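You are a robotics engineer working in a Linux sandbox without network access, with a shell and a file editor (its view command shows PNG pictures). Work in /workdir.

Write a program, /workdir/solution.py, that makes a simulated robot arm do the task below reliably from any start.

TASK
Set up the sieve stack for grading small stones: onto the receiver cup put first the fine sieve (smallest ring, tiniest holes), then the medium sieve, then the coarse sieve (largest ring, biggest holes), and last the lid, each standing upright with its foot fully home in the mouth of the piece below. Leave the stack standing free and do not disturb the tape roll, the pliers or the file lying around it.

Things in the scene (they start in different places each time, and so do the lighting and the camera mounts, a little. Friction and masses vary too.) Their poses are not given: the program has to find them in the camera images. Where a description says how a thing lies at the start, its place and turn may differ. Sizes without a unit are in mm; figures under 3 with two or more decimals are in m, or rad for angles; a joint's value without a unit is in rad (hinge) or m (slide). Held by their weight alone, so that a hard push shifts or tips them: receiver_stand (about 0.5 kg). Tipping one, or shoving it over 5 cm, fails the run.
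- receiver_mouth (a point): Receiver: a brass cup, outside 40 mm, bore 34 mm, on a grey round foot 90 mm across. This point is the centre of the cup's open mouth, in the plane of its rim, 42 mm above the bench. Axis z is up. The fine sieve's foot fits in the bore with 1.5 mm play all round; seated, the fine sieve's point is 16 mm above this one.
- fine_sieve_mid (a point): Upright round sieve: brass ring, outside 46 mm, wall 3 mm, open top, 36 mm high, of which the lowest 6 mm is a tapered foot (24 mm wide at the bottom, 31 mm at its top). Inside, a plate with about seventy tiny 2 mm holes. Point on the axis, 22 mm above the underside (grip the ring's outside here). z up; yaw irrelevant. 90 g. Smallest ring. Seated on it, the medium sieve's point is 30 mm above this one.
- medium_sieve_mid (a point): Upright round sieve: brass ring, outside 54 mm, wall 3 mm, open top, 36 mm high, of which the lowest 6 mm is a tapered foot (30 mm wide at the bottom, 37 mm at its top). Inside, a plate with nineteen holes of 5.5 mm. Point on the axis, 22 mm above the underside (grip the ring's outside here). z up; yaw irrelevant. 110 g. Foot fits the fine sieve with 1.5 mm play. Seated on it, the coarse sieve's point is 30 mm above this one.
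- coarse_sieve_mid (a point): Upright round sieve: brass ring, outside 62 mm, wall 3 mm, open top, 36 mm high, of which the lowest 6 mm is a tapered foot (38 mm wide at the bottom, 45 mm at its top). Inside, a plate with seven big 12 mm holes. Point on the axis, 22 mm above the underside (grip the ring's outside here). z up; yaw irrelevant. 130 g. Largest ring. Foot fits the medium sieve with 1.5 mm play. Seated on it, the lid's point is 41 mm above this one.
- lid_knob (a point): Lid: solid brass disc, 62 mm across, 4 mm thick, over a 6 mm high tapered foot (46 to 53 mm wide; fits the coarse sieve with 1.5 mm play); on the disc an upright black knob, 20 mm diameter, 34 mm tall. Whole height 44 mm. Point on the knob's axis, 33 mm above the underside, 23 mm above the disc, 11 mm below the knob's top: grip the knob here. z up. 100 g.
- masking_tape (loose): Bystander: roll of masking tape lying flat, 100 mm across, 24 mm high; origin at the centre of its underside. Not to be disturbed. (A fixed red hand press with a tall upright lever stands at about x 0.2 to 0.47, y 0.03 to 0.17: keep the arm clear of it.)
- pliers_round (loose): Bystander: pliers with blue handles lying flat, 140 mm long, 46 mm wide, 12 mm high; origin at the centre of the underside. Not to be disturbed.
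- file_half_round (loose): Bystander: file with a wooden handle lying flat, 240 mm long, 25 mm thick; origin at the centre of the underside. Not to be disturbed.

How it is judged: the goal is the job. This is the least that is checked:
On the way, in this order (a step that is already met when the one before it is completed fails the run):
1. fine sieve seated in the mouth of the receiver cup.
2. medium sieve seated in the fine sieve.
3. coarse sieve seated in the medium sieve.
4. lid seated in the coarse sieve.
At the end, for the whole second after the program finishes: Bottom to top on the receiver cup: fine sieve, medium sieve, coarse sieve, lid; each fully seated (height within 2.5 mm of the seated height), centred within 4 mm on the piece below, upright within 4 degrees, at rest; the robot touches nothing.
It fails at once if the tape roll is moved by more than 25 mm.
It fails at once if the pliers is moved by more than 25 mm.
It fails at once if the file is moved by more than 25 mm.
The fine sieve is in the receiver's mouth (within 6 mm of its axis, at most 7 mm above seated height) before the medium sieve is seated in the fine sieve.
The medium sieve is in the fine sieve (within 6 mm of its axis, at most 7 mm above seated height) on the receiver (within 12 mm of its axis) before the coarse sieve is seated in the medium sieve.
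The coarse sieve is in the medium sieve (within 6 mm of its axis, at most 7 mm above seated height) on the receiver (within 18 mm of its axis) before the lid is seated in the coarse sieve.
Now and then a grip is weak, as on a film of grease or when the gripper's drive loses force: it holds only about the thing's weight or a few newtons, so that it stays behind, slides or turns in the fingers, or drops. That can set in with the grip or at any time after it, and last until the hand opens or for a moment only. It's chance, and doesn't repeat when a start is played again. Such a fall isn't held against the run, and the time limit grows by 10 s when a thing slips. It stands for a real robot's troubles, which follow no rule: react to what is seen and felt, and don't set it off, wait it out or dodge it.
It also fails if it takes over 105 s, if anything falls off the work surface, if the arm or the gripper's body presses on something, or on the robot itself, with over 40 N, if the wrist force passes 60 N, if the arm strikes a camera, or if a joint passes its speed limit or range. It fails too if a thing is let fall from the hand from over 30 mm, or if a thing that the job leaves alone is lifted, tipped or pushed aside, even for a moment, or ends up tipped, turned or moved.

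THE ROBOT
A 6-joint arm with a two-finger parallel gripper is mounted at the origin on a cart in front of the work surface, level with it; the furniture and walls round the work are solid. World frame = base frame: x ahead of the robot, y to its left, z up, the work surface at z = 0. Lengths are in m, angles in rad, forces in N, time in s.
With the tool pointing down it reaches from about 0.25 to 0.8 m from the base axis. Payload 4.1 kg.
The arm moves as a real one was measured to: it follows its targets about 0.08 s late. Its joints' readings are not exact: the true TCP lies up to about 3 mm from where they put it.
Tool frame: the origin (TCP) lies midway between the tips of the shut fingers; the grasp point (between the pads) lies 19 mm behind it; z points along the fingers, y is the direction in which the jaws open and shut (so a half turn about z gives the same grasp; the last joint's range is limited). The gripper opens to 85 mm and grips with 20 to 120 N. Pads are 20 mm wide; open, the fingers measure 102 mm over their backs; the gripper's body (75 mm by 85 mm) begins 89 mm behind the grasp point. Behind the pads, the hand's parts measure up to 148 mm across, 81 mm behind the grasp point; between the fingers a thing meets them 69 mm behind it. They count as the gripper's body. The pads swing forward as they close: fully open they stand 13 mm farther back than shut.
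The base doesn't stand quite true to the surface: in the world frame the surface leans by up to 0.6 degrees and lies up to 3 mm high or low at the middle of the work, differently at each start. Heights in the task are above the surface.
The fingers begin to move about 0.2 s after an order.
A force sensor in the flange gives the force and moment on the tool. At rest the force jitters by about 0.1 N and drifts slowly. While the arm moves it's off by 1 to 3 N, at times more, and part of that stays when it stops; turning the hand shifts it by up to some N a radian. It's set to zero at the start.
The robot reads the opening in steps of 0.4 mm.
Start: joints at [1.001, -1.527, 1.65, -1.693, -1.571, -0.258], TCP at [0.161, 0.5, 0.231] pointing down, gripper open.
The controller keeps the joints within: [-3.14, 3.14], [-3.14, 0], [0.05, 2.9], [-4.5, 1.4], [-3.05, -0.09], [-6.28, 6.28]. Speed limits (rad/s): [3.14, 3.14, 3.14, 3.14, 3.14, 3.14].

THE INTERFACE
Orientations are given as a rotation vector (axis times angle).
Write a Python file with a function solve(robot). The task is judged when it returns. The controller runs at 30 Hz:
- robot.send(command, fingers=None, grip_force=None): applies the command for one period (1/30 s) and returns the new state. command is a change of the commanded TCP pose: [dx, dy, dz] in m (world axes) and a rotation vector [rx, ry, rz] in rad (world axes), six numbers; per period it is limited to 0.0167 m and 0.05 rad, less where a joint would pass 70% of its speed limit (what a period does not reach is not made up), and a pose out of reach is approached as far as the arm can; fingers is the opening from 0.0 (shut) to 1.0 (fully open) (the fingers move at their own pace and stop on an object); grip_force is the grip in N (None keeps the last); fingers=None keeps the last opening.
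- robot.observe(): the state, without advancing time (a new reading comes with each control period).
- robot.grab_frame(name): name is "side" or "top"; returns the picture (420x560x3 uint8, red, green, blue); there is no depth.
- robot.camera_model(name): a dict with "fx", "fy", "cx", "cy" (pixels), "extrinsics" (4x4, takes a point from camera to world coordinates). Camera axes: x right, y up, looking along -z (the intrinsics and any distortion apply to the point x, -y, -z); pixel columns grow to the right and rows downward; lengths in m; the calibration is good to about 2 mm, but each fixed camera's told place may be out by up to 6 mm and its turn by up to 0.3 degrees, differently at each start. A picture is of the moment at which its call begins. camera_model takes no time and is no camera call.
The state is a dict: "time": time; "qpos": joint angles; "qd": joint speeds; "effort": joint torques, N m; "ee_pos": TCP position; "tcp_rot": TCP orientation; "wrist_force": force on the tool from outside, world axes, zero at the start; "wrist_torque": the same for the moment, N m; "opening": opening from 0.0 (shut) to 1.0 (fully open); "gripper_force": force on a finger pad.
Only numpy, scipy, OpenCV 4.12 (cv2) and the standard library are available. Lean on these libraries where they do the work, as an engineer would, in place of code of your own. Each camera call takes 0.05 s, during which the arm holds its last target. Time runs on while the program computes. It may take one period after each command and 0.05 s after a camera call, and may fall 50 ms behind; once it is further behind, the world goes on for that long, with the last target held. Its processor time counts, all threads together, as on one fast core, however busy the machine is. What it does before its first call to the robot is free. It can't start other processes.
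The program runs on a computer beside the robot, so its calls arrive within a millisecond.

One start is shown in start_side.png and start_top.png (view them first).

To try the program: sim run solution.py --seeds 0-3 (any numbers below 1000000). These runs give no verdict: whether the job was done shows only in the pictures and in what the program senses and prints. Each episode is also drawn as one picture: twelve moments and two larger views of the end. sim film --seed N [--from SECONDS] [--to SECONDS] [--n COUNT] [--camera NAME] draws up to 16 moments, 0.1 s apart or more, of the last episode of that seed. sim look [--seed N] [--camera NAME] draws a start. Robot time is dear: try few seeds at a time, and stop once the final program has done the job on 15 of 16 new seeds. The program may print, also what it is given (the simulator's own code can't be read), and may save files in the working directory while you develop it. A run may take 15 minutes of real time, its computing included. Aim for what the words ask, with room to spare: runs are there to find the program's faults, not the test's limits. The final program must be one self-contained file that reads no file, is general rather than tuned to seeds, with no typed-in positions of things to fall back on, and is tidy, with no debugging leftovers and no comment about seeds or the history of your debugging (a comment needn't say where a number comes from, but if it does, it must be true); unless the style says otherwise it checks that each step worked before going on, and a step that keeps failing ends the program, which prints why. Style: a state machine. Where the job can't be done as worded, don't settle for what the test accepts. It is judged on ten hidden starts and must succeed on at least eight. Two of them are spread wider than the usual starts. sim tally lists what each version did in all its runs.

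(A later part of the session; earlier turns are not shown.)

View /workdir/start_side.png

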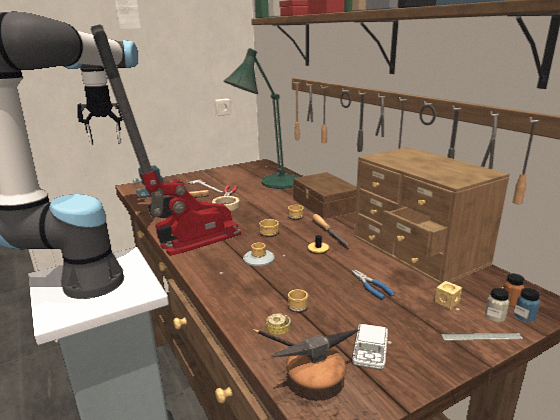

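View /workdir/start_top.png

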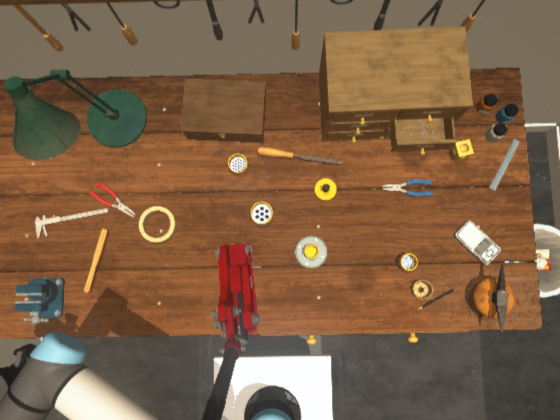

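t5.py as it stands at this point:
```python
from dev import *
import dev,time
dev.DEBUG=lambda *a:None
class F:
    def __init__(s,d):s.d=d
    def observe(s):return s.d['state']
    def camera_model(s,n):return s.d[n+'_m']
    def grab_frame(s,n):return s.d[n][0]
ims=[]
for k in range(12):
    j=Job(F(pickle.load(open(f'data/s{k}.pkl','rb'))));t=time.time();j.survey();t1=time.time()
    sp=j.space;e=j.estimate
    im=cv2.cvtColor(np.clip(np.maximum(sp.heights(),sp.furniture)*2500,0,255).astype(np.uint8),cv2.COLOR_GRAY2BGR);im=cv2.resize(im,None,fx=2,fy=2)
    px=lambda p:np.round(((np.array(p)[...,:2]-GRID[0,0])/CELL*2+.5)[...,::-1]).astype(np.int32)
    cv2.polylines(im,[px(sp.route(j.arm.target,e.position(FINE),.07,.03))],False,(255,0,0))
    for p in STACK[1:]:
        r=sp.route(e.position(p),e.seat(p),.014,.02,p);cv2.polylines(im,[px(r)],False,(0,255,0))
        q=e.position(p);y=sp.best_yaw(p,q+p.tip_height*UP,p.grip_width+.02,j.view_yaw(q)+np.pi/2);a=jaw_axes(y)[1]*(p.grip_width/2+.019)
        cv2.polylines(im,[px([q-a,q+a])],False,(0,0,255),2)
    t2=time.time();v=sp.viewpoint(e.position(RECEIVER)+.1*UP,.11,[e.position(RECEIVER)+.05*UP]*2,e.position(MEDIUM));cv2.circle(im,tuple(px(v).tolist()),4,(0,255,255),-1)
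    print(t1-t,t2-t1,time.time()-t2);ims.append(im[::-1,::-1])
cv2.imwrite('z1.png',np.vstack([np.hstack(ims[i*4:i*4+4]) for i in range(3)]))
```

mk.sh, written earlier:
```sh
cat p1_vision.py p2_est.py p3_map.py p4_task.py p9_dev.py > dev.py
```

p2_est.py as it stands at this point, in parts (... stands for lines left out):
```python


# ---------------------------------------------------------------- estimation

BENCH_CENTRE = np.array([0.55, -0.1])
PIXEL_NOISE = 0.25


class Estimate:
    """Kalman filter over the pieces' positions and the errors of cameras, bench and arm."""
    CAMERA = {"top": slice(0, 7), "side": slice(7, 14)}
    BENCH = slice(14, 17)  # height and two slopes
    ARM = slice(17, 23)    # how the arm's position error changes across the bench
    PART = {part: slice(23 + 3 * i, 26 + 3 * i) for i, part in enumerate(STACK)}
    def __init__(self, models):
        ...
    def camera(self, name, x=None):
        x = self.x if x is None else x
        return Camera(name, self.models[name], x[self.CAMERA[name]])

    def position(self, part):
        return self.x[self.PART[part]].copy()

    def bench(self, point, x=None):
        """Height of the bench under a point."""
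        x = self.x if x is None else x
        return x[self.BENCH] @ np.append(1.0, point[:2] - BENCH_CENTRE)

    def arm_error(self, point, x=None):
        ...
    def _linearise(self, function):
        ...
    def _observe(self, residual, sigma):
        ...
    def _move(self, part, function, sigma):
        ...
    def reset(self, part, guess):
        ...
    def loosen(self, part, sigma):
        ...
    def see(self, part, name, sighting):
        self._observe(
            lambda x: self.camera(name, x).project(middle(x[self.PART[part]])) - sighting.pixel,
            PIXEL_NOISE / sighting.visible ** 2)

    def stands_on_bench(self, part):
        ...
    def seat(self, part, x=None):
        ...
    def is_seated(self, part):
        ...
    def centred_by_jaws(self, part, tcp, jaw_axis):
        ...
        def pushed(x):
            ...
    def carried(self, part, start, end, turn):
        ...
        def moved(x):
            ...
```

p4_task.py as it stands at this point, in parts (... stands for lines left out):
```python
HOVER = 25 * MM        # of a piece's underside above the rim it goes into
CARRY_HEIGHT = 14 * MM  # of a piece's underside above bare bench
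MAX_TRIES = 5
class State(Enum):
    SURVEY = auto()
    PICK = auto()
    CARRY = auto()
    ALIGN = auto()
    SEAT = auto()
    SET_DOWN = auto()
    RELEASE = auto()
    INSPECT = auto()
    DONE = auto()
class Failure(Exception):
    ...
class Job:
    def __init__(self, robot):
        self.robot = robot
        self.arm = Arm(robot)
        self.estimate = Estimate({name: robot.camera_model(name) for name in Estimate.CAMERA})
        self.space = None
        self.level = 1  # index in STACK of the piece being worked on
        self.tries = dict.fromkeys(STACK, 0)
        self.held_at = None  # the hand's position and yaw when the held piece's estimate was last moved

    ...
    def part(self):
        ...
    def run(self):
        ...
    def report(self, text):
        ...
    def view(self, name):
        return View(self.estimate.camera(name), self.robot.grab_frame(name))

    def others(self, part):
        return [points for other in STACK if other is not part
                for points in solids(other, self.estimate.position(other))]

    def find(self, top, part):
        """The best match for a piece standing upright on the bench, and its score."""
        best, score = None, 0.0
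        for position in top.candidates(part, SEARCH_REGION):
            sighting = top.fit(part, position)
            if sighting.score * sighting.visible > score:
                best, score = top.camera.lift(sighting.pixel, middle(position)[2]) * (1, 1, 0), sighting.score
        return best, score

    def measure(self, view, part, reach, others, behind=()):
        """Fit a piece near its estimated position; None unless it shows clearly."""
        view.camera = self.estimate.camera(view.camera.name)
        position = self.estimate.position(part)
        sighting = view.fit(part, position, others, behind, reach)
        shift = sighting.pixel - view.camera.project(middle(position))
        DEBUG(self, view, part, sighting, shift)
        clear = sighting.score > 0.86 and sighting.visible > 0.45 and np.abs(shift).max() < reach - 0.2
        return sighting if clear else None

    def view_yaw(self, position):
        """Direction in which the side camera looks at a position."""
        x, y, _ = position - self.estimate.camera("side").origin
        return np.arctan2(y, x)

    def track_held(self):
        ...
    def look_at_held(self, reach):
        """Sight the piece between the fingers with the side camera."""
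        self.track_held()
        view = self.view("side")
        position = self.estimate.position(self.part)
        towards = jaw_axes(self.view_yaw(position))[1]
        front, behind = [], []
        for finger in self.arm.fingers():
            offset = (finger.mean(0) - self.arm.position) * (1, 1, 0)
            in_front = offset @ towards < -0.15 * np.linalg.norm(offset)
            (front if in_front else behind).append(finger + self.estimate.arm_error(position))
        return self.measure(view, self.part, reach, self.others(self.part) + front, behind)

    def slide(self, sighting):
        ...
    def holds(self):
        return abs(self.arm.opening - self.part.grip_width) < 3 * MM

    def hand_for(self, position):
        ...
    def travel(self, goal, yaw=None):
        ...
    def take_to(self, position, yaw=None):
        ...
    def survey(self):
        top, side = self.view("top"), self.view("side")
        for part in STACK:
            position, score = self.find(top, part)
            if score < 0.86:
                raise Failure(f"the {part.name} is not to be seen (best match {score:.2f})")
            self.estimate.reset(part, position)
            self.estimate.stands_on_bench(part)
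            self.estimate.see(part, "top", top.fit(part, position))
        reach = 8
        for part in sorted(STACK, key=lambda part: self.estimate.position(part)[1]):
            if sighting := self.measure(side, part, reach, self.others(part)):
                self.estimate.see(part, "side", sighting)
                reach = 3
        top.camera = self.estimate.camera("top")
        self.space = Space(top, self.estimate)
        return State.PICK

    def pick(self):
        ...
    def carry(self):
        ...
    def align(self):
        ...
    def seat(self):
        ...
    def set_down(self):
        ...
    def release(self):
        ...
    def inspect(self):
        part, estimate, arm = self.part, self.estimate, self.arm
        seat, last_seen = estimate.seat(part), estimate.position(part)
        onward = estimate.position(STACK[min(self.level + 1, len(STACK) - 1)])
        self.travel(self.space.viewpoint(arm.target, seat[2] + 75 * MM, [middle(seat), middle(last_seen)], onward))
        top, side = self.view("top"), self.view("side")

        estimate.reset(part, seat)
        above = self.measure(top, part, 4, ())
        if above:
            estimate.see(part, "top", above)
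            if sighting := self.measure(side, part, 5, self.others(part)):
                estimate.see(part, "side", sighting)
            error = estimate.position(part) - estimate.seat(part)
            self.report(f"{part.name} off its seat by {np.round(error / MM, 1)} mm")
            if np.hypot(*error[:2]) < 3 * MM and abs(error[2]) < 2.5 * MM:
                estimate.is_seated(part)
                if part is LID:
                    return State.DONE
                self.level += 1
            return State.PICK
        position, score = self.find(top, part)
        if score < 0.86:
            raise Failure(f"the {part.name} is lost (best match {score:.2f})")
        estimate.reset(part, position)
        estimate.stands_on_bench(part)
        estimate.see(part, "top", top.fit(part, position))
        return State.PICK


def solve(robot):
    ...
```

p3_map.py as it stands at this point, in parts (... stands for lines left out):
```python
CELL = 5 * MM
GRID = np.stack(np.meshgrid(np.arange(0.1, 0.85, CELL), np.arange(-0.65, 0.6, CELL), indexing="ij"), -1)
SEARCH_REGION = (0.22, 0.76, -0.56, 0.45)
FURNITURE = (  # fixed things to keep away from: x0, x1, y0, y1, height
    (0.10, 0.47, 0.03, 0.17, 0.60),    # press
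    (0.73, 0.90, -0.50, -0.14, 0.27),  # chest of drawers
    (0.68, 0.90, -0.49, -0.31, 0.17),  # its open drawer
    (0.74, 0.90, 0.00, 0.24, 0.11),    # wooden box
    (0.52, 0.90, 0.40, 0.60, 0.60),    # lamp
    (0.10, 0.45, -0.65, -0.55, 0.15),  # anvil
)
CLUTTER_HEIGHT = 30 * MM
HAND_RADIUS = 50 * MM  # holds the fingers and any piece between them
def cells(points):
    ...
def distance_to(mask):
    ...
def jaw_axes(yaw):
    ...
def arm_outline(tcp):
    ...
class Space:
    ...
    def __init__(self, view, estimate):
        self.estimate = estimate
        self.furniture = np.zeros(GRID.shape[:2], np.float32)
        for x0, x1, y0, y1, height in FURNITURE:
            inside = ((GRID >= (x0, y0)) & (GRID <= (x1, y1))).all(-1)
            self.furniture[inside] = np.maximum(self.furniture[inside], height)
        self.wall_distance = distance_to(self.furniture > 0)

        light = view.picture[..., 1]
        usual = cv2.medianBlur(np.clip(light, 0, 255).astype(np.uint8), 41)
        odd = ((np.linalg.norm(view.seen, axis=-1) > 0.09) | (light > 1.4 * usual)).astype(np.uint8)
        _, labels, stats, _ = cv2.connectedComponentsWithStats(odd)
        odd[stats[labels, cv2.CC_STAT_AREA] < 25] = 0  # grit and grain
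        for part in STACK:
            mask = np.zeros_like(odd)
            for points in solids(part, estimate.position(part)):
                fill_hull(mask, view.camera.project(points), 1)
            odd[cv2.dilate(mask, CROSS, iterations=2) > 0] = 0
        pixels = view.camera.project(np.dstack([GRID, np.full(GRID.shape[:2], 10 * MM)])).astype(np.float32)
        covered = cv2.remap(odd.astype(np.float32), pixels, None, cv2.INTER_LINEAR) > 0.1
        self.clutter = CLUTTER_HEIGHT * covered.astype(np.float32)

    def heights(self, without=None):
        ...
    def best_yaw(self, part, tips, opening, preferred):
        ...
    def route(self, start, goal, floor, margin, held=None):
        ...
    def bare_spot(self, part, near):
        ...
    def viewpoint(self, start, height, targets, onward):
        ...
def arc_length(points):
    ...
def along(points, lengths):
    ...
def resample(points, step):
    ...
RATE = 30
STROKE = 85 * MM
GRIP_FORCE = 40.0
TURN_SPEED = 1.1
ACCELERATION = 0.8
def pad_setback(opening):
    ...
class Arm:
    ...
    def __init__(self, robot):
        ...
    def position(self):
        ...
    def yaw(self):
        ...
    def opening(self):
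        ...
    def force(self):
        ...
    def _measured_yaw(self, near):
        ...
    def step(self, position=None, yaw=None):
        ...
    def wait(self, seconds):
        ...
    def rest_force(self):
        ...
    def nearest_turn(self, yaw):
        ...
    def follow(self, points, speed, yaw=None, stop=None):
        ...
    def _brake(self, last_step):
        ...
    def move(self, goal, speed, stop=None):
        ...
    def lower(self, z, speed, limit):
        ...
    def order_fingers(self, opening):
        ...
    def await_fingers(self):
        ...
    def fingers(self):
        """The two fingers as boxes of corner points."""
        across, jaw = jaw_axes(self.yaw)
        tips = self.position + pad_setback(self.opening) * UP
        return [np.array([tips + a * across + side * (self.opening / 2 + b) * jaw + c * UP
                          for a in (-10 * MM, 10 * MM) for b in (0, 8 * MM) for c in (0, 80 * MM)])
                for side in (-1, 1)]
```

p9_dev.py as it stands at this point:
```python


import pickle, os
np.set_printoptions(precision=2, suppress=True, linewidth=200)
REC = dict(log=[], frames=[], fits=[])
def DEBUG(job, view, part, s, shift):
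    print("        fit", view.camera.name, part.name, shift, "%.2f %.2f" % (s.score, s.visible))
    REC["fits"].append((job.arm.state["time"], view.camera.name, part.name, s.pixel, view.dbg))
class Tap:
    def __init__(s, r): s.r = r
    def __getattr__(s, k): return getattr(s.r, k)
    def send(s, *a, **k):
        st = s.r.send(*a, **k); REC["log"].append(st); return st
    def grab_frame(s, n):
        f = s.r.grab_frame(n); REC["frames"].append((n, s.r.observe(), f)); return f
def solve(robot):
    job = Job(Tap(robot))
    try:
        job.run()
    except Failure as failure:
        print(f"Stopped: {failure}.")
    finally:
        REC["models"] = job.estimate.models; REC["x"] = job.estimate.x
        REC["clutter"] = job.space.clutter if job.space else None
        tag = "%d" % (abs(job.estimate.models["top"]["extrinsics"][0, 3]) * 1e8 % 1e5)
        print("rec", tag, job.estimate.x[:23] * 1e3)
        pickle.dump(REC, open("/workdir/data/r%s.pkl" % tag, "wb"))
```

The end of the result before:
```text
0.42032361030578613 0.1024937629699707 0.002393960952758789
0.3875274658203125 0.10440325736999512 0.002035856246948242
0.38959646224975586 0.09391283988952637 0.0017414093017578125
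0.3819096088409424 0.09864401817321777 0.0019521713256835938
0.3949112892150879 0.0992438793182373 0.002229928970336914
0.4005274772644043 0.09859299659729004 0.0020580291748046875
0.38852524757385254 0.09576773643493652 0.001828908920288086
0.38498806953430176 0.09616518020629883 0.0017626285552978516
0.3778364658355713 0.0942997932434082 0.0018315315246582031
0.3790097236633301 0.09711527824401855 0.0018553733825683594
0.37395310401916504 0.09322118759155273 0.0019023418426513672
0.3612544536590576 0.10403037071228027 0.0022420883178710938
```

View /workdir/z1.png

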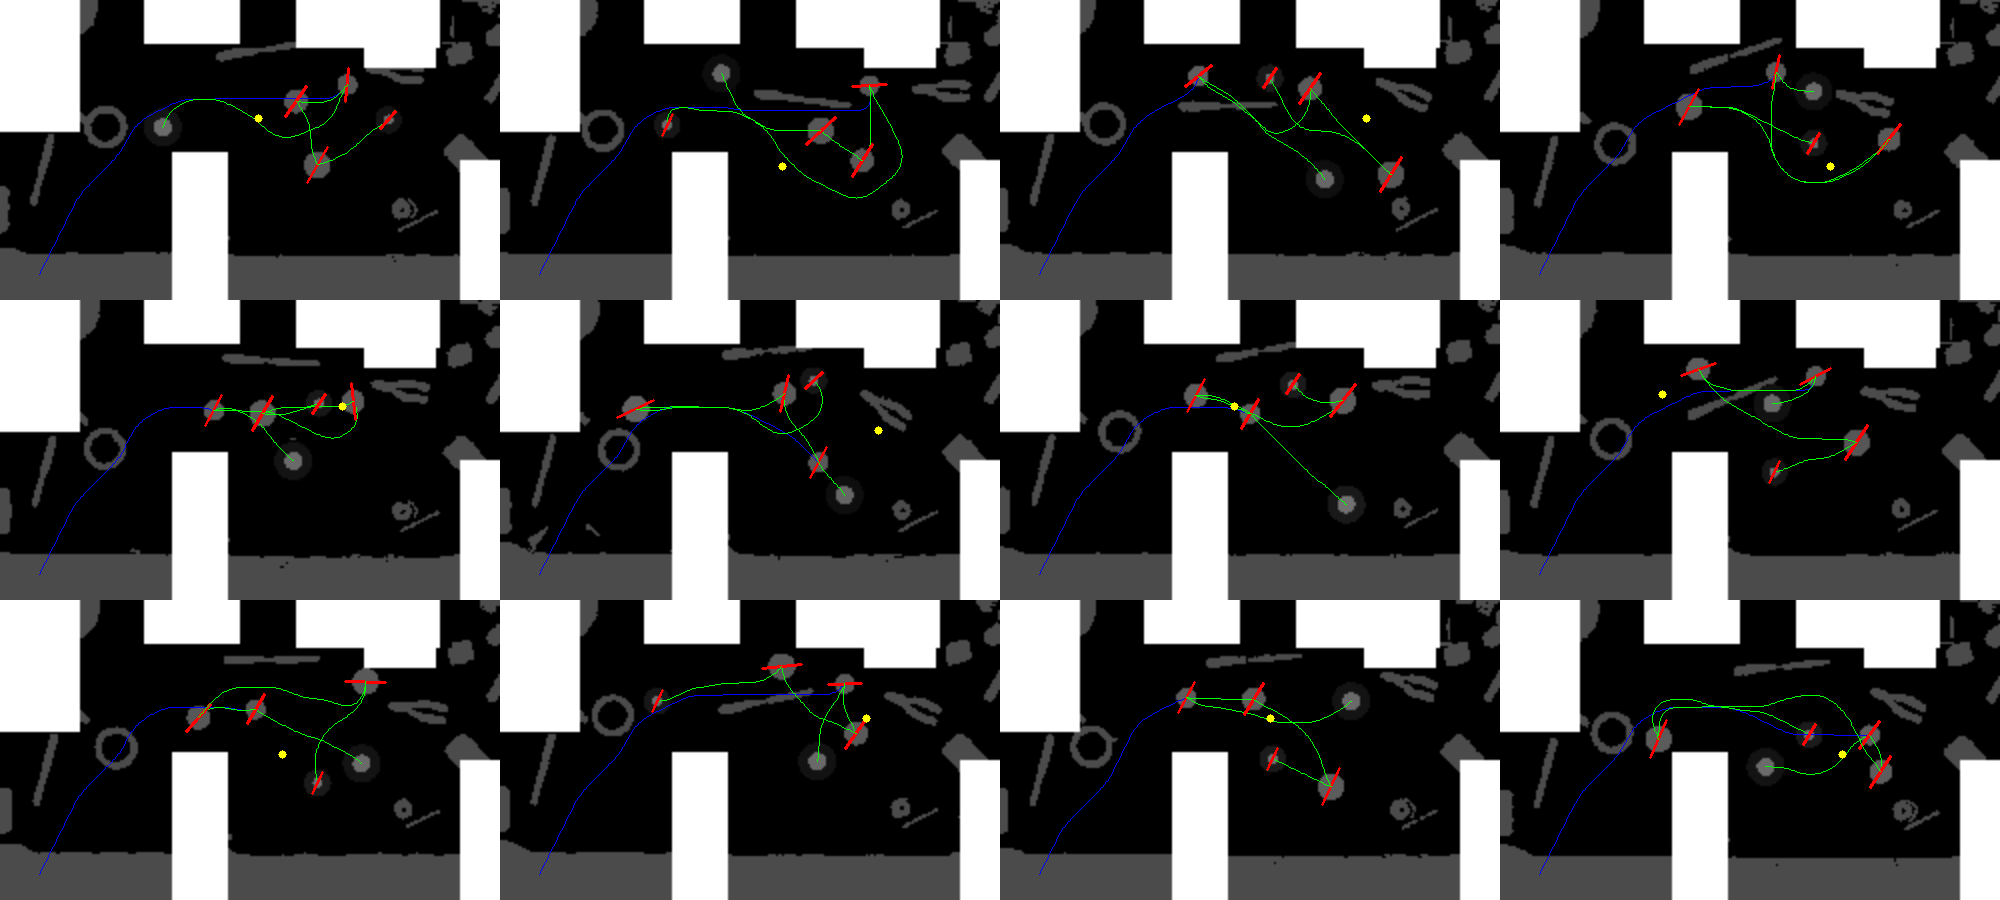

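```bash
cd /workdir; time sim run dev.py --seeds 2-3
```

```text
seed 2: ran (40.53 s, 0.8 s of it while the program computed)
  peaks (forces smoothed over 0.04 s; joint_speed as a share of its limit): {'wrist_N': 8.21, 'joint_speed': 0.21}
  printed:
            fit side coarse sieve [-1.5 -0. ] 0.97 1.00
            fit side receiver [-0.32 -0.88] 0.99 1.00
            fit side medium sieve [-0.73 -0.28] 0.97 0.87
            fit side lid [-0.11 -0.02] 0.98 0.87
            fit side fine sieve [-0.04 -0.21] 0.98 1.00
      5.5 s  the grip missed the fine sieve
            fit top fine sieve [ 4. -4.] -0.01 1.00
     12.4 s  the grip missed the fine sieve
            fit top fine sieve [ 4. -4.] -0.01 1.00
     19.4 s  the grip missed the fine sieve
            fit top fine sieve [ 4. -4.] -0.01 1.00
     27.7 s  the grip missed the fine sieve
            fit top fine sieve [ 4. -4.] -0.01 1.00
     35.9 s  the grip missed the fine sieve
            fit top fine sieve [ 4. -4.] -0.01 1.00
    Stopped: the fine sieve is still not seated after 5 tries.
    rec 91785 [-0.59  0.36  0.24  0.11  0.75  0.87 -0.4   0.81 -0.4  -0.68 -1.99  0.11 -1.56  0.01  0.19  1.47  6.1   0.    0.    0.    0.    0.    0.  ]
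seed 3: ran (16.16 s, 0.46 s of it while the program computed)
  peaks (forces smoothed over 0.04 s; joint_speed as a share of its limit): {'wrist_N': 8.4, 'joint_speed': 0.42}
  printed:
            fit side medium sieve [-1.14  1.34] 0.95 1.00
            fit side receiver [ 0.64 -0.56] 0.98 0.92
            fit side lid [0.78 0.75] 0.98 1.00
            fit side fine sieve [-0.06  0.98] 0.91 0.81
            fit side coarse sieve [0.35 0.11] 0.97 1.00
            fit side fine sieve [0.65 0.44] 1.06 0.58
      5.9 s  gripped the fine sieve
            fit side fine sieve [ 0.39 -0.36] 1.09 0.72
            fit side fine sieve [-0.77  0.26] 0.83 0.49
     11.6 s  lowered the fine sieve to -1.0 mm from its seat, True
            fit side fine sieve [-0.61  0.45] 0.95 0.34
            fit top fine sieve [0.43 0.94] 0.57 1.00
    Stopped: the fine sieve is lost (best match 0.63).
    rec 93460 [-0.74  0.23 -1.13  0.58  0.88 -1.47  1.41 -0.04 -0.13  1.95  1.33 -0.32  1.47 -1.15 -0.54  2.14 -1.38  0.05  0.   -0.01 -0.    0.    0.  ]
seed 2 drawn, picture: /workdir/pics/film_15_2.png
seed 3 drawn, picture: /workdir/pics/film_15_3.png
2 run

real	1m8.309s
user	0m0.037s
sys	0m0.000s
```

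```bash
cd /workdir; cat > show.py <<'E'
import sys,pickle,cv2,numpy as np
R=pickle.load(open(f'data/r{sys.argv[1]}.pkl','rb'))
T=[]
for t,c,n,px,dbg in R['fits']:
    if t<.5 and len(sys.argv)<3: continue
    fr=[f for f in R['frames'] if f[0]==c and f[1]['time']<t+.4][-1][2]
    crop=cv2.resize(cv2.getRectSubPix(fr,(44,44),tuple(map(float,np.round(px)+.5)))[...,::-1],(176,176),interpolation=cv2.INTER_NEAREST)
    cv2.putText(crop,'%.1f %s'%(t,n[:4]),(2,12),0,.45,(255,255,255))
    g=lambda a:cv2.cvtColor(cv2.resize(np.clip(128+a*500,0,255).astype(np.uint8),(176,176)),cv2.COLOR_GRAY2BGR)
    T.append(np.vstack([crop,g(dbg[0][...,0]*(.3+.7*dbg[2])),g(dbg[1][...,0])]))
T=T[:22]
while len(T)%11:T.append(T[0]*0)
cv2.imwrite('z1.png',np.vstack([np.hstack(T[i:i+11]) for i in range(0,len(T),11)]))
E
cat > lg.py <<'E'
import sys,pickle,numpy as np
np.set_printoptions(precision=1,suppress=True,linewidth=200)
R=pickle.load(open(f'data/r{sys.argv[1]}.pkl','rb'));a,b=map(float,sys.argv[2:4]);k=int(sys.argv[4]) if len(sys.argv)>4 else 1
for s in [s for s in R['log'] if a<=s['time']<=b][::k]: print('%.2f'%s['time'],s['ee_pos']*1e3,s['wrist_force'],'open %.1f gf %.1f'%(s['opening']*85,s['gripper_force']))
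E
python3 show.py 93460; python3 lg.py 91785 4.2 6 2; python3 lg.py 93460 4.6 6 2;python3 lg.py 93460 11 12.5
```

View /workdir/z1.png

View /workdir/pics/film_15_3.png

```text
4.21 [657.3 100.9  34.4] [-1.5 -0.6  0.8] open 78.6 gf 0.0
4.28 [657.3 100.9  31.8] [-0.3 -1.2  0.5] open 78.6 gf 0.0
4.34 [657.3 100.9  29.1] [ 0.1 -1.1  0.2] open 78.6 gf 0.0
4.41 [657.3 100.9  26.4] [-0.6 -1.1  0.5] open 78.6 gf 0.0
4.47 [657.3 100.9  23.7] [-1.  -0.5  0.7] open 78.6 gf 0.0
4.54 [657.3 100.9  21.1] [-1.3 -1.5  0.8] open 78.6 gf 0.0
4.61 [657.3 100.9  18.4] [-0.6 -1.9  0.7] open 78.6 gf 0.0
4.67 [657.3 100.9  15.7] [-0.8 -1.6  0.8] open 78.6 gf 0.0
4.74 [657.3 100.9  13.1] [-0.3 -1.4  0.3] open 78.6 gf 0.0
4.81 [657.3 100.9  10.6] [-0.1 -0.5 -1. ] open 78.6 gf 0.0
4.88 [657.2 100.9   9.4] [-0.3 -1.6 -0.1] open 78.6 gf 0.0
4.94 [657.2 100.9   9.3] [-0.5 -1.5  0.3] open 78.6 gf 0.0
5.01 [657.3 100.9   9.4] [-0.4 -1.5  0.1] open 78.6 gf 0.0
5.08 [657.3 100.9   9.4] [-0.6 -1.1  0.3] open 78.6 gf 0.0
5.14 [657.3 100.9   9.4] [-0.4 -1.3  0.4] open 75.0 gf 0.0
5.21 [657.3 100.9   9.4] [-0.6 -1.5  0.3] open 65.2 gf 0.0
5.28 [657.3 100.9   9.4] [-0.6 -1.5  0.1] open 55.1 gf 0.0
5.34 [657.3 100.9   9.4] [-0.9 -0.3  0.6] open 45.3 gf 0.9
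5.41 [657.7 100.9   9.9] [-1.1 -0.5  4.4] open 42.4 gf 42.3
5.47 [657.7 100.9   9.9] [-0.8 -0.7  5.2] open 42.4 gf 42.3
5.54 [657.7 100.9   9.9] [-2.  -1.3  4.2] open 42.4 gf 41.2
5.61 [657.7 100.9   9.9] [-0.4 -1.2  0.8] open 42.8 gf 36.7
5.67 [657.4 100.9   9.6] [-1.1 -1.1  2. ] open 43.8 gf 15.6
5.74 [657.3 100.9   9.4] [-0.9 -1.   0.7] open 52.2 gf 0.0
5.81 [657.3 100.9   9.4] [-1.1 -1.2  0.8] open 59.8 gf 0.0
5.88 [657.3 100.9   9.4] [-1.1 -1.   0.7] open 60.1 gf 0.0
5.94 [657.3 100.9   9.4] [-1.2 -0.9  0.8] open 60.1 gf 0.0
4.61 [667.5 -92.8  35. ] [-0.   0.1 -0.1] open 76.8 gf 0.0
4.67 [667.4 -92.8  32.3] [-0.7  0.2 -0.4] open 76.8 gf 0.0
4.74 [667.4 -92.7  29.6] [-0.4  0.2 -0.7] open 76.8 gf 0.0
4.81 [667.4 -92.8  27. ] [-0.3  0.6 -0.6] open 76.8 gf 0.0
4.88 [667.4 -92.7  24.3] [-0.1  0.9 -0.8] open 76.8 gf 0.0
4.94 [667.4 -92.8  21.6] [-0.9 -0.2 -1. ] open 76.8 gf 0.0
5.01 [667.4 -92.7  18.9] [-0.2 -0.3 -0.7] open 76.8 gf 0.0
5.08 [667.4 -92.7  16.2] [ 1.2 -0.9 -0.5] open 76.8 gf 0.0
5.14 [667.4 -92.7  13.6] [-0.  -0.1 -0.3] open 76.8 gf 0.0
5.21 [667.4 -92.8  10.9] [-0.8 -0.3 -1. ] open 76.8 gf 0.0
5.28 [667.4 -92.8   8.4] [-0.2  0.2 -1.4] open 76.8 gf 0.0
5.34 [667.3 -92.7   7.2] [-0.4  0.  -0.9] open 76.8 gf 0.0
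5.41 [667.4 -92.7   7.1] [-0.  -0.1 -0.7] open 76.8 gf 0.0
5.47 [667.4 -92.7   7.2] [-0.4 -0.2 -0.9] open 76.8 gf 0.0
5.54 [667.4 -92.7   7.2] [ 0.  -0.3 -0.5] open 76.8 gf 0.0
5.61 [667.4 -92.8   7.2] [-0.  -0.1 -0.5] open 73.2 gf 0.0
5.67 [667.4 -92.8   7.2] [ 0.4 -0.4 -0.6] open 63.4 gf 0.0
5.74 [667.4 -92.7   7.2] [ 0.1  0.  -0.5] open 53.6 gf 0.0
5.81 [667.5 -92.8   7.4] [-6.3  1.4 19. ] open 44.2 gf 35.4
5.88 [667.8 -92.8   7.8] [-0.   0.2  4.4] open 43.8 gf 42.1
5.99 [667.8 -92.9   7.8] [-0.3  0.1  4.4] open 43.8 gf 42.1
11.03 [ 616.6 -186.6   45.5] [-2.4  0.  -1.2] open 43.8 gf 41.6
11.06 [ 616.6 -186.6   45.3] [-2.7  0.3 -0.7] open 43.8 gf 41.6
11.09 [ 616.7 -186.6   45.1] [-2.1  0.2 -1.2] open 43.8 gf 41.6
11.12 [ 616.7 -186.6   44.8] [-1.6  0.7 -0.8] open 43.8 gf 41.6
11.16 [ 616.8 -186.6   44.6] [-1.4  0.6 -0.5] open 43.8 gf 41.6
11.19 [ 616.8 -186.6   44.4] [-1.   1.2  0.2] open 43.8 gf 41.7
11.22 [ 616.8 -186.5   44.1] [-1.   0.9  0.6] open 43.8 gf 41.7
11.26 [ 616.9 -186.5   43.9] [-1.2  0.6 -0.1] open 43.8 gf 41.7
11.29 [ 616.8 -186.6   43.6] [-1.5  0.7 -0.2] open 43.8 gf 41.7
11.32 [ 616.9 -186.6   43.4] [-1.3  0.4 -0.7] open 43.8 gf 41.7
11.36 [ 616.8 -186.6   43.1] [-1.3  0.8 -0.1] open 43.8 gf 41.7
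11.39 [ 616.9 -186.6   42.9] [-2.5  1.2  4.6] open 43.8 gf 42.1
11.43 [ 617.  -186.6   42.8] [-3.1  1.5  5.7] open 43.8 gf 42.2
11.46 [ 617.1 -186.5   43. ] [-2.4  0.4  1.2] open 43.8 gf 41.8
11.49 [ 617.1 -186.5   43. ] [-2.1  0.1 -0.3] open 43.8 gf 41.6
11.53 [ 617.1 -186.5   43. ] [-1.9  0.4 -0.6] open 43.8 gf 41.7
11.56 [ 617.1 -186.5   43. ] [-1.9  0.3 -0.7] open 43.8 gf 41.7
11.64 [ 617.1 -186.6   43. ] [-2.   0.5 -0.4] open 43.8 gf 41.7
11.68 [ 617.1 -186.5   43. ] [-2.1  0.3 -0.3] open 43.8 gf 41.7
11.71 [ 617.1 -186.5   43. ] [-2.   0.9 -0.1] open 43.8 gf 41.7
11.74 [ 617.  -186.6   43. ] [-1.9  0.6 -0.2] open 43.8 gf 41.7
11.78 [ 617.1 -186.5   43. ] [-1.8  0.5 -0.2] open 43.8 gf 41.7
11.81 [ 617.1 -186.5   43. ] [-2.   0.6 -0.5] open 43.8 gf 41.7
11.84 [ 617.  -186.5   42.9] [-2.9  0.5 -1.5] open 47.1 gf 0.0
11.88 [ 617.  -186.5   42.9] [-2.7  0.1 -0.8] open 52.2 gf 0.0
11.91 [ 616.9 -186.6   42.9] [-2.5  0.2 -1.1] open 56.9 gf 0.0
11.94 [ 616.9 -186.5   42.9] [-2.9  0.3 -0.9] open 59.8 gf 0.0
11.97 [ 616.9 -186.6   42.9] [-2.6  0.2 -1.2] open 60.1 gf 0.0
12.01 [ 616.9 -186.6   42.9] [-2.6  0.1 -1. ] open 60.1 gf 0.0
12.04 [ 616.9 -186.5   42.9] [-2.7  0.3 -1.1] open 60.1 gf 0.0
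12.07 [ 616.9 -186.6   42.9] [-2.5  0.1 -1.1] open 60.1 gf 0.0
12.11 [ 616.9 -186.6   42.9] [-2.6  0.4 -0.8] open 60.1 gf 0.0
12.14 [ 616.9 -186.6   42.9] [-2.6  0.3 -1. ] open 60.1 gf 0.0
12.18 [ 616.9 -186.6   42.9] [-2.3  0.4 -0.7] open 60.1 gf 0.0
12.21 [ 616.9 -186.6   43.1] [-2.9  0.5 -0.9] open 60.1 gf 0.0
12.24 [ 616.8 -186.5   43.2] [-2.6  0.1 -1. ] open 60.1 gf 0.0
12.28 [ 616.8 -186.5   43.8] [-2.5  0.2 -1. ] open 60.1 gf 0.0
12.31 [ 616.8 -186.5   44.9] [-2.7  0.2 -1.3] open 60.1 gf 0.0
12.34 [ 616.8 -186.5   46.5] [-2.7 -0.4 -1.3] open 60.1 gf 0.0
12.38 [ 616.8 -186.5   48.7] [-3.   0.4 -0.9] open 60.1 gf 0.0
12.41 [ 616.8 -186.5   51.3] [-2.1 -0.3 -0.9] open 60.1 gf 0.0
12.44 [ 616.8 -186.5   54.3] [-2.3  0.1 -1.6] open 60.1 gf 0.0
12.47 [ 616.8 -186.5   57.5] [-3.2 -0.5 -1.3] open 60.1 gf 0.0
```

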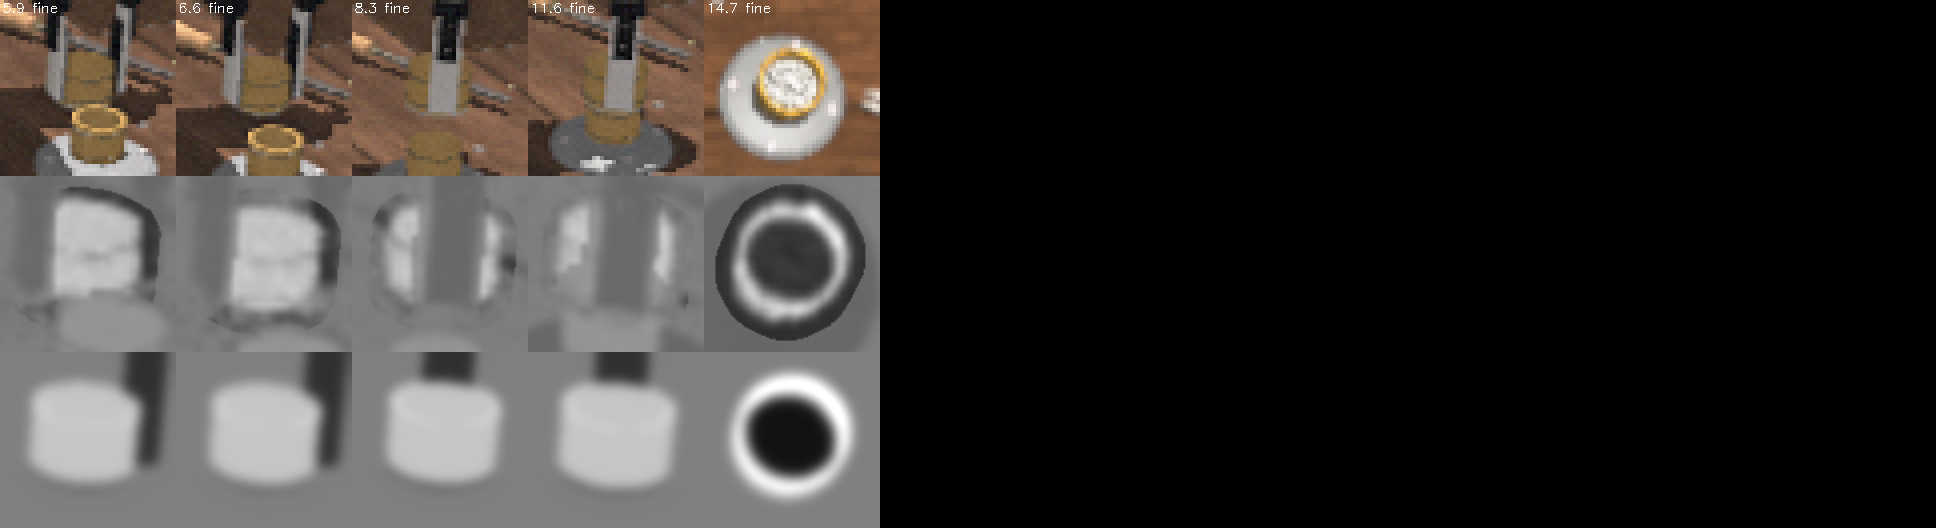

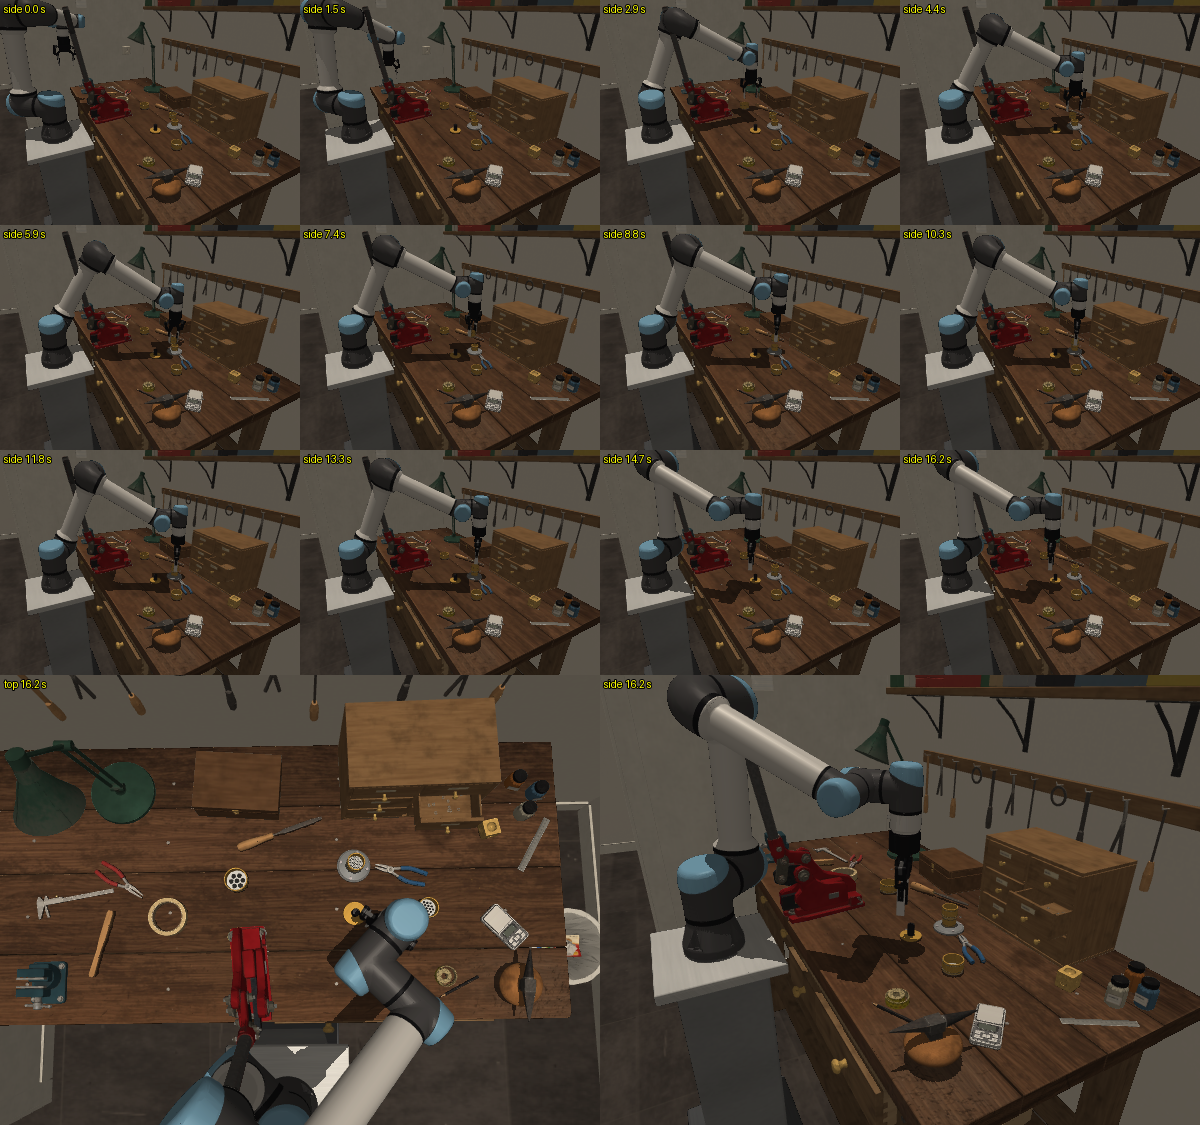

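```bash
cd /workdir; python3 - <<'E'
s=open('p1_vision.py').read()
a=s.index('def ring(')
s=s[:a]+'''def ring(position, radius, z):
    return position + (radius * CIRCLE + z * UP) * MM


def solids(part, position):
    """The piece as convex point sets with their surfaces, one for each layer."""
    return [(np.vstack([ring(position, r0, z0), ring(position, r1, z1)]), surface)
            for r0, z0, r1, z1, surface in part.layers]


def footprint(camera, things, shape):
    """The pixels that some solids cover, and a little more."""
    mask = np.zeros(shape[:2], np.uint8)
    for points, _ in things:
        fill_hull(mask, camera.project(points), 1)
    return cv2.dilate(mask, CROSS, iterations=3) > 0


def render(camera, part, position, corner, backdrop, attached=()):
    """How a piece changes the hues of an oversampled backdrop, and the area worth comparing.

    Attached solids are drawn behind the piece.
    """
    def outline(points):
        mask = np.zeros(backdrop.shape[:2], np.uint8)
        fill_hull(mask, (camera.project(points) - corner + 0.5) * OVERSAMPLE - 0.5, 1)
        return cv2.erode(mask, CROSS) > 0  # filling overdraws the edge

    def sensed(canvas):
        return hues(cv2.GaussianBlur(canvas, (0, 0), LENS_BLUR[camera.name] * OVERSAMPLE))

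    palette = PALETTE[camera.name]
    canvas = backdrop.copy()
    outside = np.ones(canvas.shape[:2], np.uint8)
    for points, surface in attached:
        canvas[outline(points)] = palette[surface]
    for points, surface in solids(part, position):
        mask = outline(points)
        canvas[mask], outside[mask] = palette[surface], 0
    if part.bore:
        radius, floor, surface = part.bore
        mouth = outline(ring(position, radius, part.height / MM))
        canvas[mouth] = palette[BRASS_WALL]
        canvas[mouth & outline(ring(position, radius, floor))] = palette[surface]
    model = cv2.GaussianBlur(sensed(canvas) - sensed(backdrop), (0, 0), SMOOTHING * OVERSAMPLE)
    area = (cv2.distanceTransform(outside, cv2.DIST_L2, 3) < 2.5 * OVERSAMPLE).astype(np.float32)
    return model * area[..., None], area


def correlate(seen, weight, model, area):
    """Normalised correlation of a model with the weighted picture, for every shift.

    A match that is mostly hidden, or far fainter than the model, scores low.
    """
    def slide(a, b):
        return cv2.matchTemplate(a, b, cv2.TM_CCORR)

    model_energy = np.maximum(slide(weight, (model ** 2).sum(-1)), 0.1 * (model ** 2).sum())
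    seen_energy = np.maximum(slide((seen ** 2).sum(-1) * weight, area), 0.4 * model_energy)
    return slide(seen * weight[..., None], model) / np.sqrt(model_energy * seen_energy + 1e-9)


def enlarge(image, corner, size):
    """An oversampled square of an image."""
    x, y = corner - 0.5 + 0.5 / OVERSAMPLE
    to_image = np.array([[1 / OVERSAMPLE, 0, x], [0, 1 / OVERSAMPLE, y]])
    return cv2.warpAffine(image, to_image, (size * OVERSAMPLE,) * 2,
                          flags=cv2.INTER_LINEAR | cv2.WARP_INVERSE_MAP, borderMode=cv2.BORDER_REPLICATE)


@dataclass
class Sighting:
    pixel: np.ndarray    # of the piece's middle
    score: float         # correlation with the rendering, 1 at best
    visible: np.ndarray  # share of the edges that show, of those that fix the column and the row


class View:
    """One picture, balanced on the bench's colour, and what would show in it without the pieces."""

    def __init__(self, camera, picture, backdrop=None):
        self.camera = camera
        wood = PALETTE[camera.name][WOOD]
        sample = picture[150:330:3, 200:420:3].reshape(-1, 3) + 1.0
        sample = sample[np.abs(sample / sample[:, :1] - wood / wood[0]).max(1) < 0.12]
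        self.picture = picture * (wood / np.median(sample, axis=0)).astype(np.float32)
        self.backdrop = np.full_like(self.picture, wood) if backdrop is None else backdrop
        self.seen = cv2.GaussianBlur(hues(self.picture) - hues(self.backdrop), (0, 0), SMOOTHING)
        is_press = self.picture[..., 0] > 2.2 * self.picture[..., 1] + 10
        self.is_press = cv2.dilate(is_press.astype(np.uint8), CROSS)

    def without(self, things):
        """The picture with bare wood in place of some solids."""
        covered = footprint(self.camera, things, self.picture.shape)
        return np.where(covered[..., None], PALETTE[self.camera.name][WOOD], self.picture)

    def window(self, part, position):
        """Corner and size of the square of pixels that holds a piece."""
        pixels = self.camera.project(np.vstack([points for points, _ in solids(part, position)]))
        low, high = pixels.min(0), pixels.max(0)
        size = int((high - low).max()) + 9
        return np.round((low + high - size + 1) / 2), size

    def fit(self, part, position, reach=3, hiding=(), attached=()):
        """Fit a piece within reach pixels of a position, ignoring what the hiding solids cover."""
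        corner, size = self.window(part, position)
        model, area = render(self.camera, part, position, corner, enlarge(self.backdrop, corner, size), attached)
        hidden = self.is_press.copy()
        for points, _ in hiding:
            fill_hull(hidden, self.camera.project(points), 1)
        weight = enlarge(1 - hidden.astype(np.float32), corner - reach, size + 2 * reach)
        weight = cv2.erode(weight, CROSS, iterations=OVERSAMPLE // 2)
        seen = enlarge(self.seen, corner - reach, size + 2 * reach)
        scores = correlate(seen, weight, model, area)
        row, col = np.unravel_index(scores.argmax(), scores.shape)
        peak = np.array([col, row], float)
        if 0 < min(row, col) and max(row, col) < len(scores) - 1:
            for axis, (a, b, c) in enumerate((scores[row, col - 1:col + 2], scores[row - 1:row + 2, col])):
                peak[axis] += 0.5 * (a - c) / min(a - 2 * b + c, -1e-9)
        weight = weight[row:row + len(area), col:col + len(area)]
        edges = [np.gradient(model[..., 0], axis=axis) ** 2 * cv2.erode(area, CROSS) for axis in (1, 0)]
        visible = np.array([(edge * weight).sum() / (edge.sum() + 1e-9) for edge in edges])
        self.dbg = (seen[row:row + len(area), col:col + len(area)], model, weight * area)
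        pixel = self.camera.project(middle(position)) + peak / OVERSAMPLE - reach
        return Sighting(pixel, float(scores[row, col]), visible)

    def candidates(self, part, region, count=5):
        """Likely positions of a piece standing on the bench within (x0, x1, y0, y1)."""
        x0, x1, y0, y1 = region
        sample = np.array([(x0 + x1) / 2, (y0 + y1) / 2, 0.0])
        corner, size = self.window(part, sample)
        wood = np.full((size * OVERSAMPLE, size * OVERSAMPLE, 3), PALETTE[self.camera.name][WOOD])
        model, area = (cv2.resize(image, (size, size), interpolation=cv2.INTER_AREA)
                       for image in render(self.camera, part, sample, corner, wood))
        scores = correlate(self.seen, np.ones(self.seen.shape[:2], np.float32), model, area)
        rows, cols = np.nonzero((scores == ndimage.maximum_filter(scores, 11)) & (scores > 0.3))
        offset = self.camera.project(middle(sample)) - corner
        found = []
        for i in np.argsort(-scores[rows, cols]):
            x, y, _ = self.camera.lift(offset + (cols[i], rows[i]), middle(sample)[2])
            if x0 < x < x1 and y0 < y < y1:
                found.append(np.array([x, y, 0.0]))
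            if len(found) == count:
                break
        return found
'''
open('p1_vision.py','w').write(s)

s=open('p2_est.py').read()
s=s.replace("PIXEL_NOISE / sighting.visible ** 2","PIXEL_NOISE / np.maximum(sighting.visible, 0.01)").replace("PIXEL_NOISE = 0.25","PIXEL_NOISE = 0.2")
open('p2_est.py','w').write(s)

s=open('p3_map.py').read()
a=s.index("        for part in STACK:\n            mask = np.zeros_like(odd)");b=s.index("        pixels = view.camera.project(np.dstack")
s=s[:a]+"        odd[footprint(view.camera, estimate.solids(STACK), odd.shape)] = 0\n"+s[b:]
open('p3_map.py','w').write(s)
s=open('p2_est.py').read()
s=s.replace("    def bench(self","""    def solids(self, parts):
        return [solid for part in parts for solid in solids(part, self.position(part))]

    def bench(self""")
open('p2_est.py','w').write(s)

s=open('p4_task.py').read()
s=s.replace("self.robot.grab_frame(name))","self.robot.grab_frame(name), self.backdrops.get(name))")
s=s.replace("        self.space = None\n","        self.space = None\n        self.backdrops = {}\n")
s=s.replace("""        return [points for other in STACK if other is not part
                for points in solids(other, self.estimate.position(other))]""","""        return self.estimate.solids(other for other in STACK if other is not part)""")
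s=s.replace("sighting.score * sighting.visible > score","sighting.score > score and sighting.visible.min() > 0.5")
a=s.index("    def measure");b=s.index("    def view_yaw")
s=s[:a]+'''    def measure(self, view, part, reach, hiding=(), attached=()):
        """Fit a piece near its estimated position; None unless it shows clearly."""
        camera = view.camera = self.estimate.camera(view.camera.name)
        position = self.estimate.position(part)
        first = view.fit(part, position, reach, hiding, attached)
        depth = (middle(position) - camera.origin) @ camera.axes[:, 2]
        shift = first.pixel - camera.project(middle(position))
        step = camera.axes[:, :2] @ (shift * depth / camera.focal)
        moved = [(points + step, surface) for points, surface in attached]
        sighting = view.fit(part, position + step, 1, hiding, moved)
        shift = sighting.pixel - camera.project(middle(position))
        DEBUG(self, view, part, sighting, shift)
        clear = sighting.score > 0.86 and sighting.visible.max() > 0.35 and np.abs(shift).max() < reach
        return sighting if clear else None

'''+s[b:]
s=s.replace("append(finger + self.estimate.arm_error(position))","append((finger + self.estimate.arm_error(position), STEEL))")
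s=s.replace("return abs(self.arm.opening - self.part.grip_width) < 3 * MM","return -7 * MM < self.arm.opening - self.part.grip_width < 2 * MM")
s=s.replace("""        top.camera = self.estimate.camera("top")
""","""        for view in (top, side):
            view.camera = self.estimate.camera(view.camera.name)
            self.backdrops[view.camera.name] = view.without(self.estimate.solids(STACK[1:]))
""")
s=s.replace("self.measure(top, part, 4, ())","self.measure(top, part, 4, attached=estimate.solids(STACK[1:self.level]))")
open('p4_task.py','w').write(s)
s=open('p3_map.py').read()
s=s.replace("""        return [np.array([tips + a * across + side * (self.opening / 2 + b) * jaw + c * UP
                          for a in (-10 * MM, 10 * MM) for b in (0, 8 * MM)""","""        return [np.array([tips + a * across + side * (self.opening / 2 + b) * jaw + c * UP
                          for a in (-11 * MM, 11 * MM) for b in (1 * MM, 9 * MM)""")
open('p3_map.py','w').write(s)
s=open('p9_dev.py').read()
s=s.replace('"%.2f %.2f" % (s.score, s.visible)','"%.2f" % s.score, s.visible')
open('p9_dev.py','w').write(s)
E
sh mk.sh; python3 t5.py | tail -2; sim run dev.py --seeds 2-3
```

```text
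0.4377107620239258 0.09294843673706055 0.0018768310546875
0.4669654369354248 0.09890604019165039 0.001859426498413086
seed 2: stopped at 27.97 s: the arm or the gripper's body pressed on something with over 40 N (arm upper on lever_press_c31) (27.97 s, 0.47 s of it while the program computed)
  peaks (forces smoothed over 0.04 s; joint_speed as a share of its limit): {'wrist_N': 10.5, 'joint_speed': 0.31}
  printed:
            fit side coarse sieve [-1.5  0. ] 0.98 [1. 1.]
            fit side receiver [-0.31 -0.86] 0.99 [1. 1.]
            fit side medium sieve [-0.79 -0.22] 0.98 [0.88 0.78]
            fit side lid [-0.03  0.07] 0.98 [0.97 0.87]
            fit side fine sieve [ 0.01 -0.1 ] 0.99 [1. 1.]
            fit side fine sieve [ 0.36 -0.2 ] 0.96 [0.81 0.82]
      5.5 s  gripped the fine sieve
            fit side fine sieve [ 0.05 -0.2 ] 0.96 [0.81 0.83]
            fit side fine sieve [-1.29 -0.17] 0.89 [0.9  0.22]
     12.4 s  lowered the fine sieve to -0.5 mm from its seat, True
            fit side fine sieve [ 0.12 -0.01] 0.89 [0.74 0.12]
            fit top fine sieve [-0.46 -0.13] 0.99 [1. 1.]
            fit side fine sieve [0.37 0.01] 0.99 [0.81 0.37]
     15.5 s  fine sieve off its seat by [ 0.8  1.  -0.5] mm
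            fit side medium sieve [ 0.69 -0.18] 0.97 [0.86 0.82]
     19.4 s  gripped the medium sieve
            fit side medium sieve [ 0.02 -0.03] 0.97 [0.69 0.82]
            fit side medium sieve [-0.04 -0.  ] 0.99 [0.93 0.31]
     25.4 s  lowered the medium sieve to -0.5 mm from its seat, True
            fit side medium sieve [ 0.07 -0.03] 0.98 [0.8  0.17]
    rec 91785 [-1.86 -0.47 -1.07 -0.48  2.46  1.58  1.17 -0.84  0.57 -0.68 -2.09  0.87 -1.06  0.03  1.15  1.77  6.62  0.34 -0.13  0.    0.42  0.14  0.17]
seed 3: ran (69.53 s, 0.62 s of it while the program computed)
  peaks (forces smoothed over 0.04 s; joint_speed as a share of its limit): {'wrist_N': 12.29, 'joint_speed': 0.47}
  printed:
            fit side medium sieve [-1.05  1.39] 0.96 [1. 1.]
            fit side receiver [ 0.6 -0.6] 0.98 [0.98 0.92]
            fit side lid [0.73 0.78] 0.99 [1. 1.]
            fit side fine sieve [-0.11  1.1 ] 0.94 [0.96 0.67]
            fit side coarse sieve [0.28 0.14] 0.98 [1. 1.]
            fit side fine sieve [0.96 0.68] 0.91 [0.8  0.62]
      6.0 s  gripped the fine sieve
            fit side fine sieve [ 0.03 -0.36] 0.96 [0.79 0.88]
            fit side fine sieve [-1.15  0.02] 0.97 [0.89 0.24]
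     11.9 s  lowered the fine sieve to -3.7 mm from its seat, False
            fit side fine sieve [-0.09 -0.83] 0.97 [0.71 0.1 ]
            fit top fine sieve [-0.02  0.52] 0.98 [1. 1.]
            fit side fine sieve [ 0.26 -0.05] 0.98 [0.83 0.36]
     15.1 s  fine sieve off its seat by [-1.1 -0.1 -0.5] mm
            fit side medium sieve [0.19 0.2 ] 0.98 [1. 1.]
     19.0 s  gripped the medium sieve
            fit side medium sieve [-0.15  0.05] 0.98 [1. 1.]
            fit side medium sieve [-0.23  0.43] 0.96 [0.87 0.3 ]
     24.8 s  lowered the medium sieve to +1.2 mm from its seat, True
            fit side medium sieve [0.01 0.33] 0.99 [0.82 0.21]
            fit top medium sieve [-0.07  0.4 ] 0.97 [1. 1.]
            fit side medium sieve [ 0.29 -0.2 ] 0.99 [0.92 0.59]
     28.1 s  medium sieve off its seat by [-0.8  0.   0.2] mm
            fit side coarse sieve [-0.07  0.02] 0.98 [1. 1.]
     31.8 s  gripped the coarse sieve
            fit side coarse sieve [-0.07 -0.1 ] 0.98 [1. 1.]
            fit side coarse sieve [-0.28 -0.05] 0.98 [0.85 0.36]
     38.3 s  lowered the coarse sieve to -1.0 mm from its seat, True
            fit side coarse sieve [-0.09 -0.07] 0.98 [0.74 0.18]
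            fit top coarse sieve [-0.07  0.27] 0.95 [1. 1.]
            fit side coarse sieve [0.04 0.12] 0.98 [0.83 0.48]
     41.4 s  coarse sieve off its seat by [-0.6  0.1 -0.6] mm
            fit side lid [0.17 0.72] 0.91 [1. 1.]
     45.2 s  gripped the lid
            fit side lid [-0.03  0.37] 0.92 [1. 1.]
            fit side lid [-0.83  1.54] 0.98 [0.37 0.81]
     47.9 s  the lid has slid 5 mm in the fingers
            fit top lid [ 3. -5.] 0.15 [1. 1.]
            fit side lid [-0.1   0.53] 0.94 [1. 1.]
     58.9 s  gripped the lid
            fit side lid [-0.04  0.3 ] 0.93 [1. 1.]
            fit side lid [-0.64  0.03] 0.97 [0.24 0.7 ]
     64.9 s  lowered the lid to -1.0 mm from its seat, True
            fit side lid [-0.84 -1.86] 0.37 [0.21 0.22]
            fit top lid [-0.14  0.04] 0.99 [1. 1.]
            fit side lid [-0.54  0.07] 0.98 [0.38 0.3 ]
     68.0 s  lid off its seat by [-0.3  0.5  0.1] mm
     68.0 s  the stack is complete
    rec 93460 [-0.72  1.79 -0.32  2.43  1.36 -1.2   0.38 -1.38  0.62  2.37  2.59  0.28  1.94 -0.78 -1.31  4.45 -1.07 -0.26 -0.48 -0.01 -0.27 -0.14 -0.41]
seed 2 drawn, picture: /workdir/pics/film_17_2.png
seed 3 drawn, picture: /workdir/pics/film_17_3.png
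2 run
```

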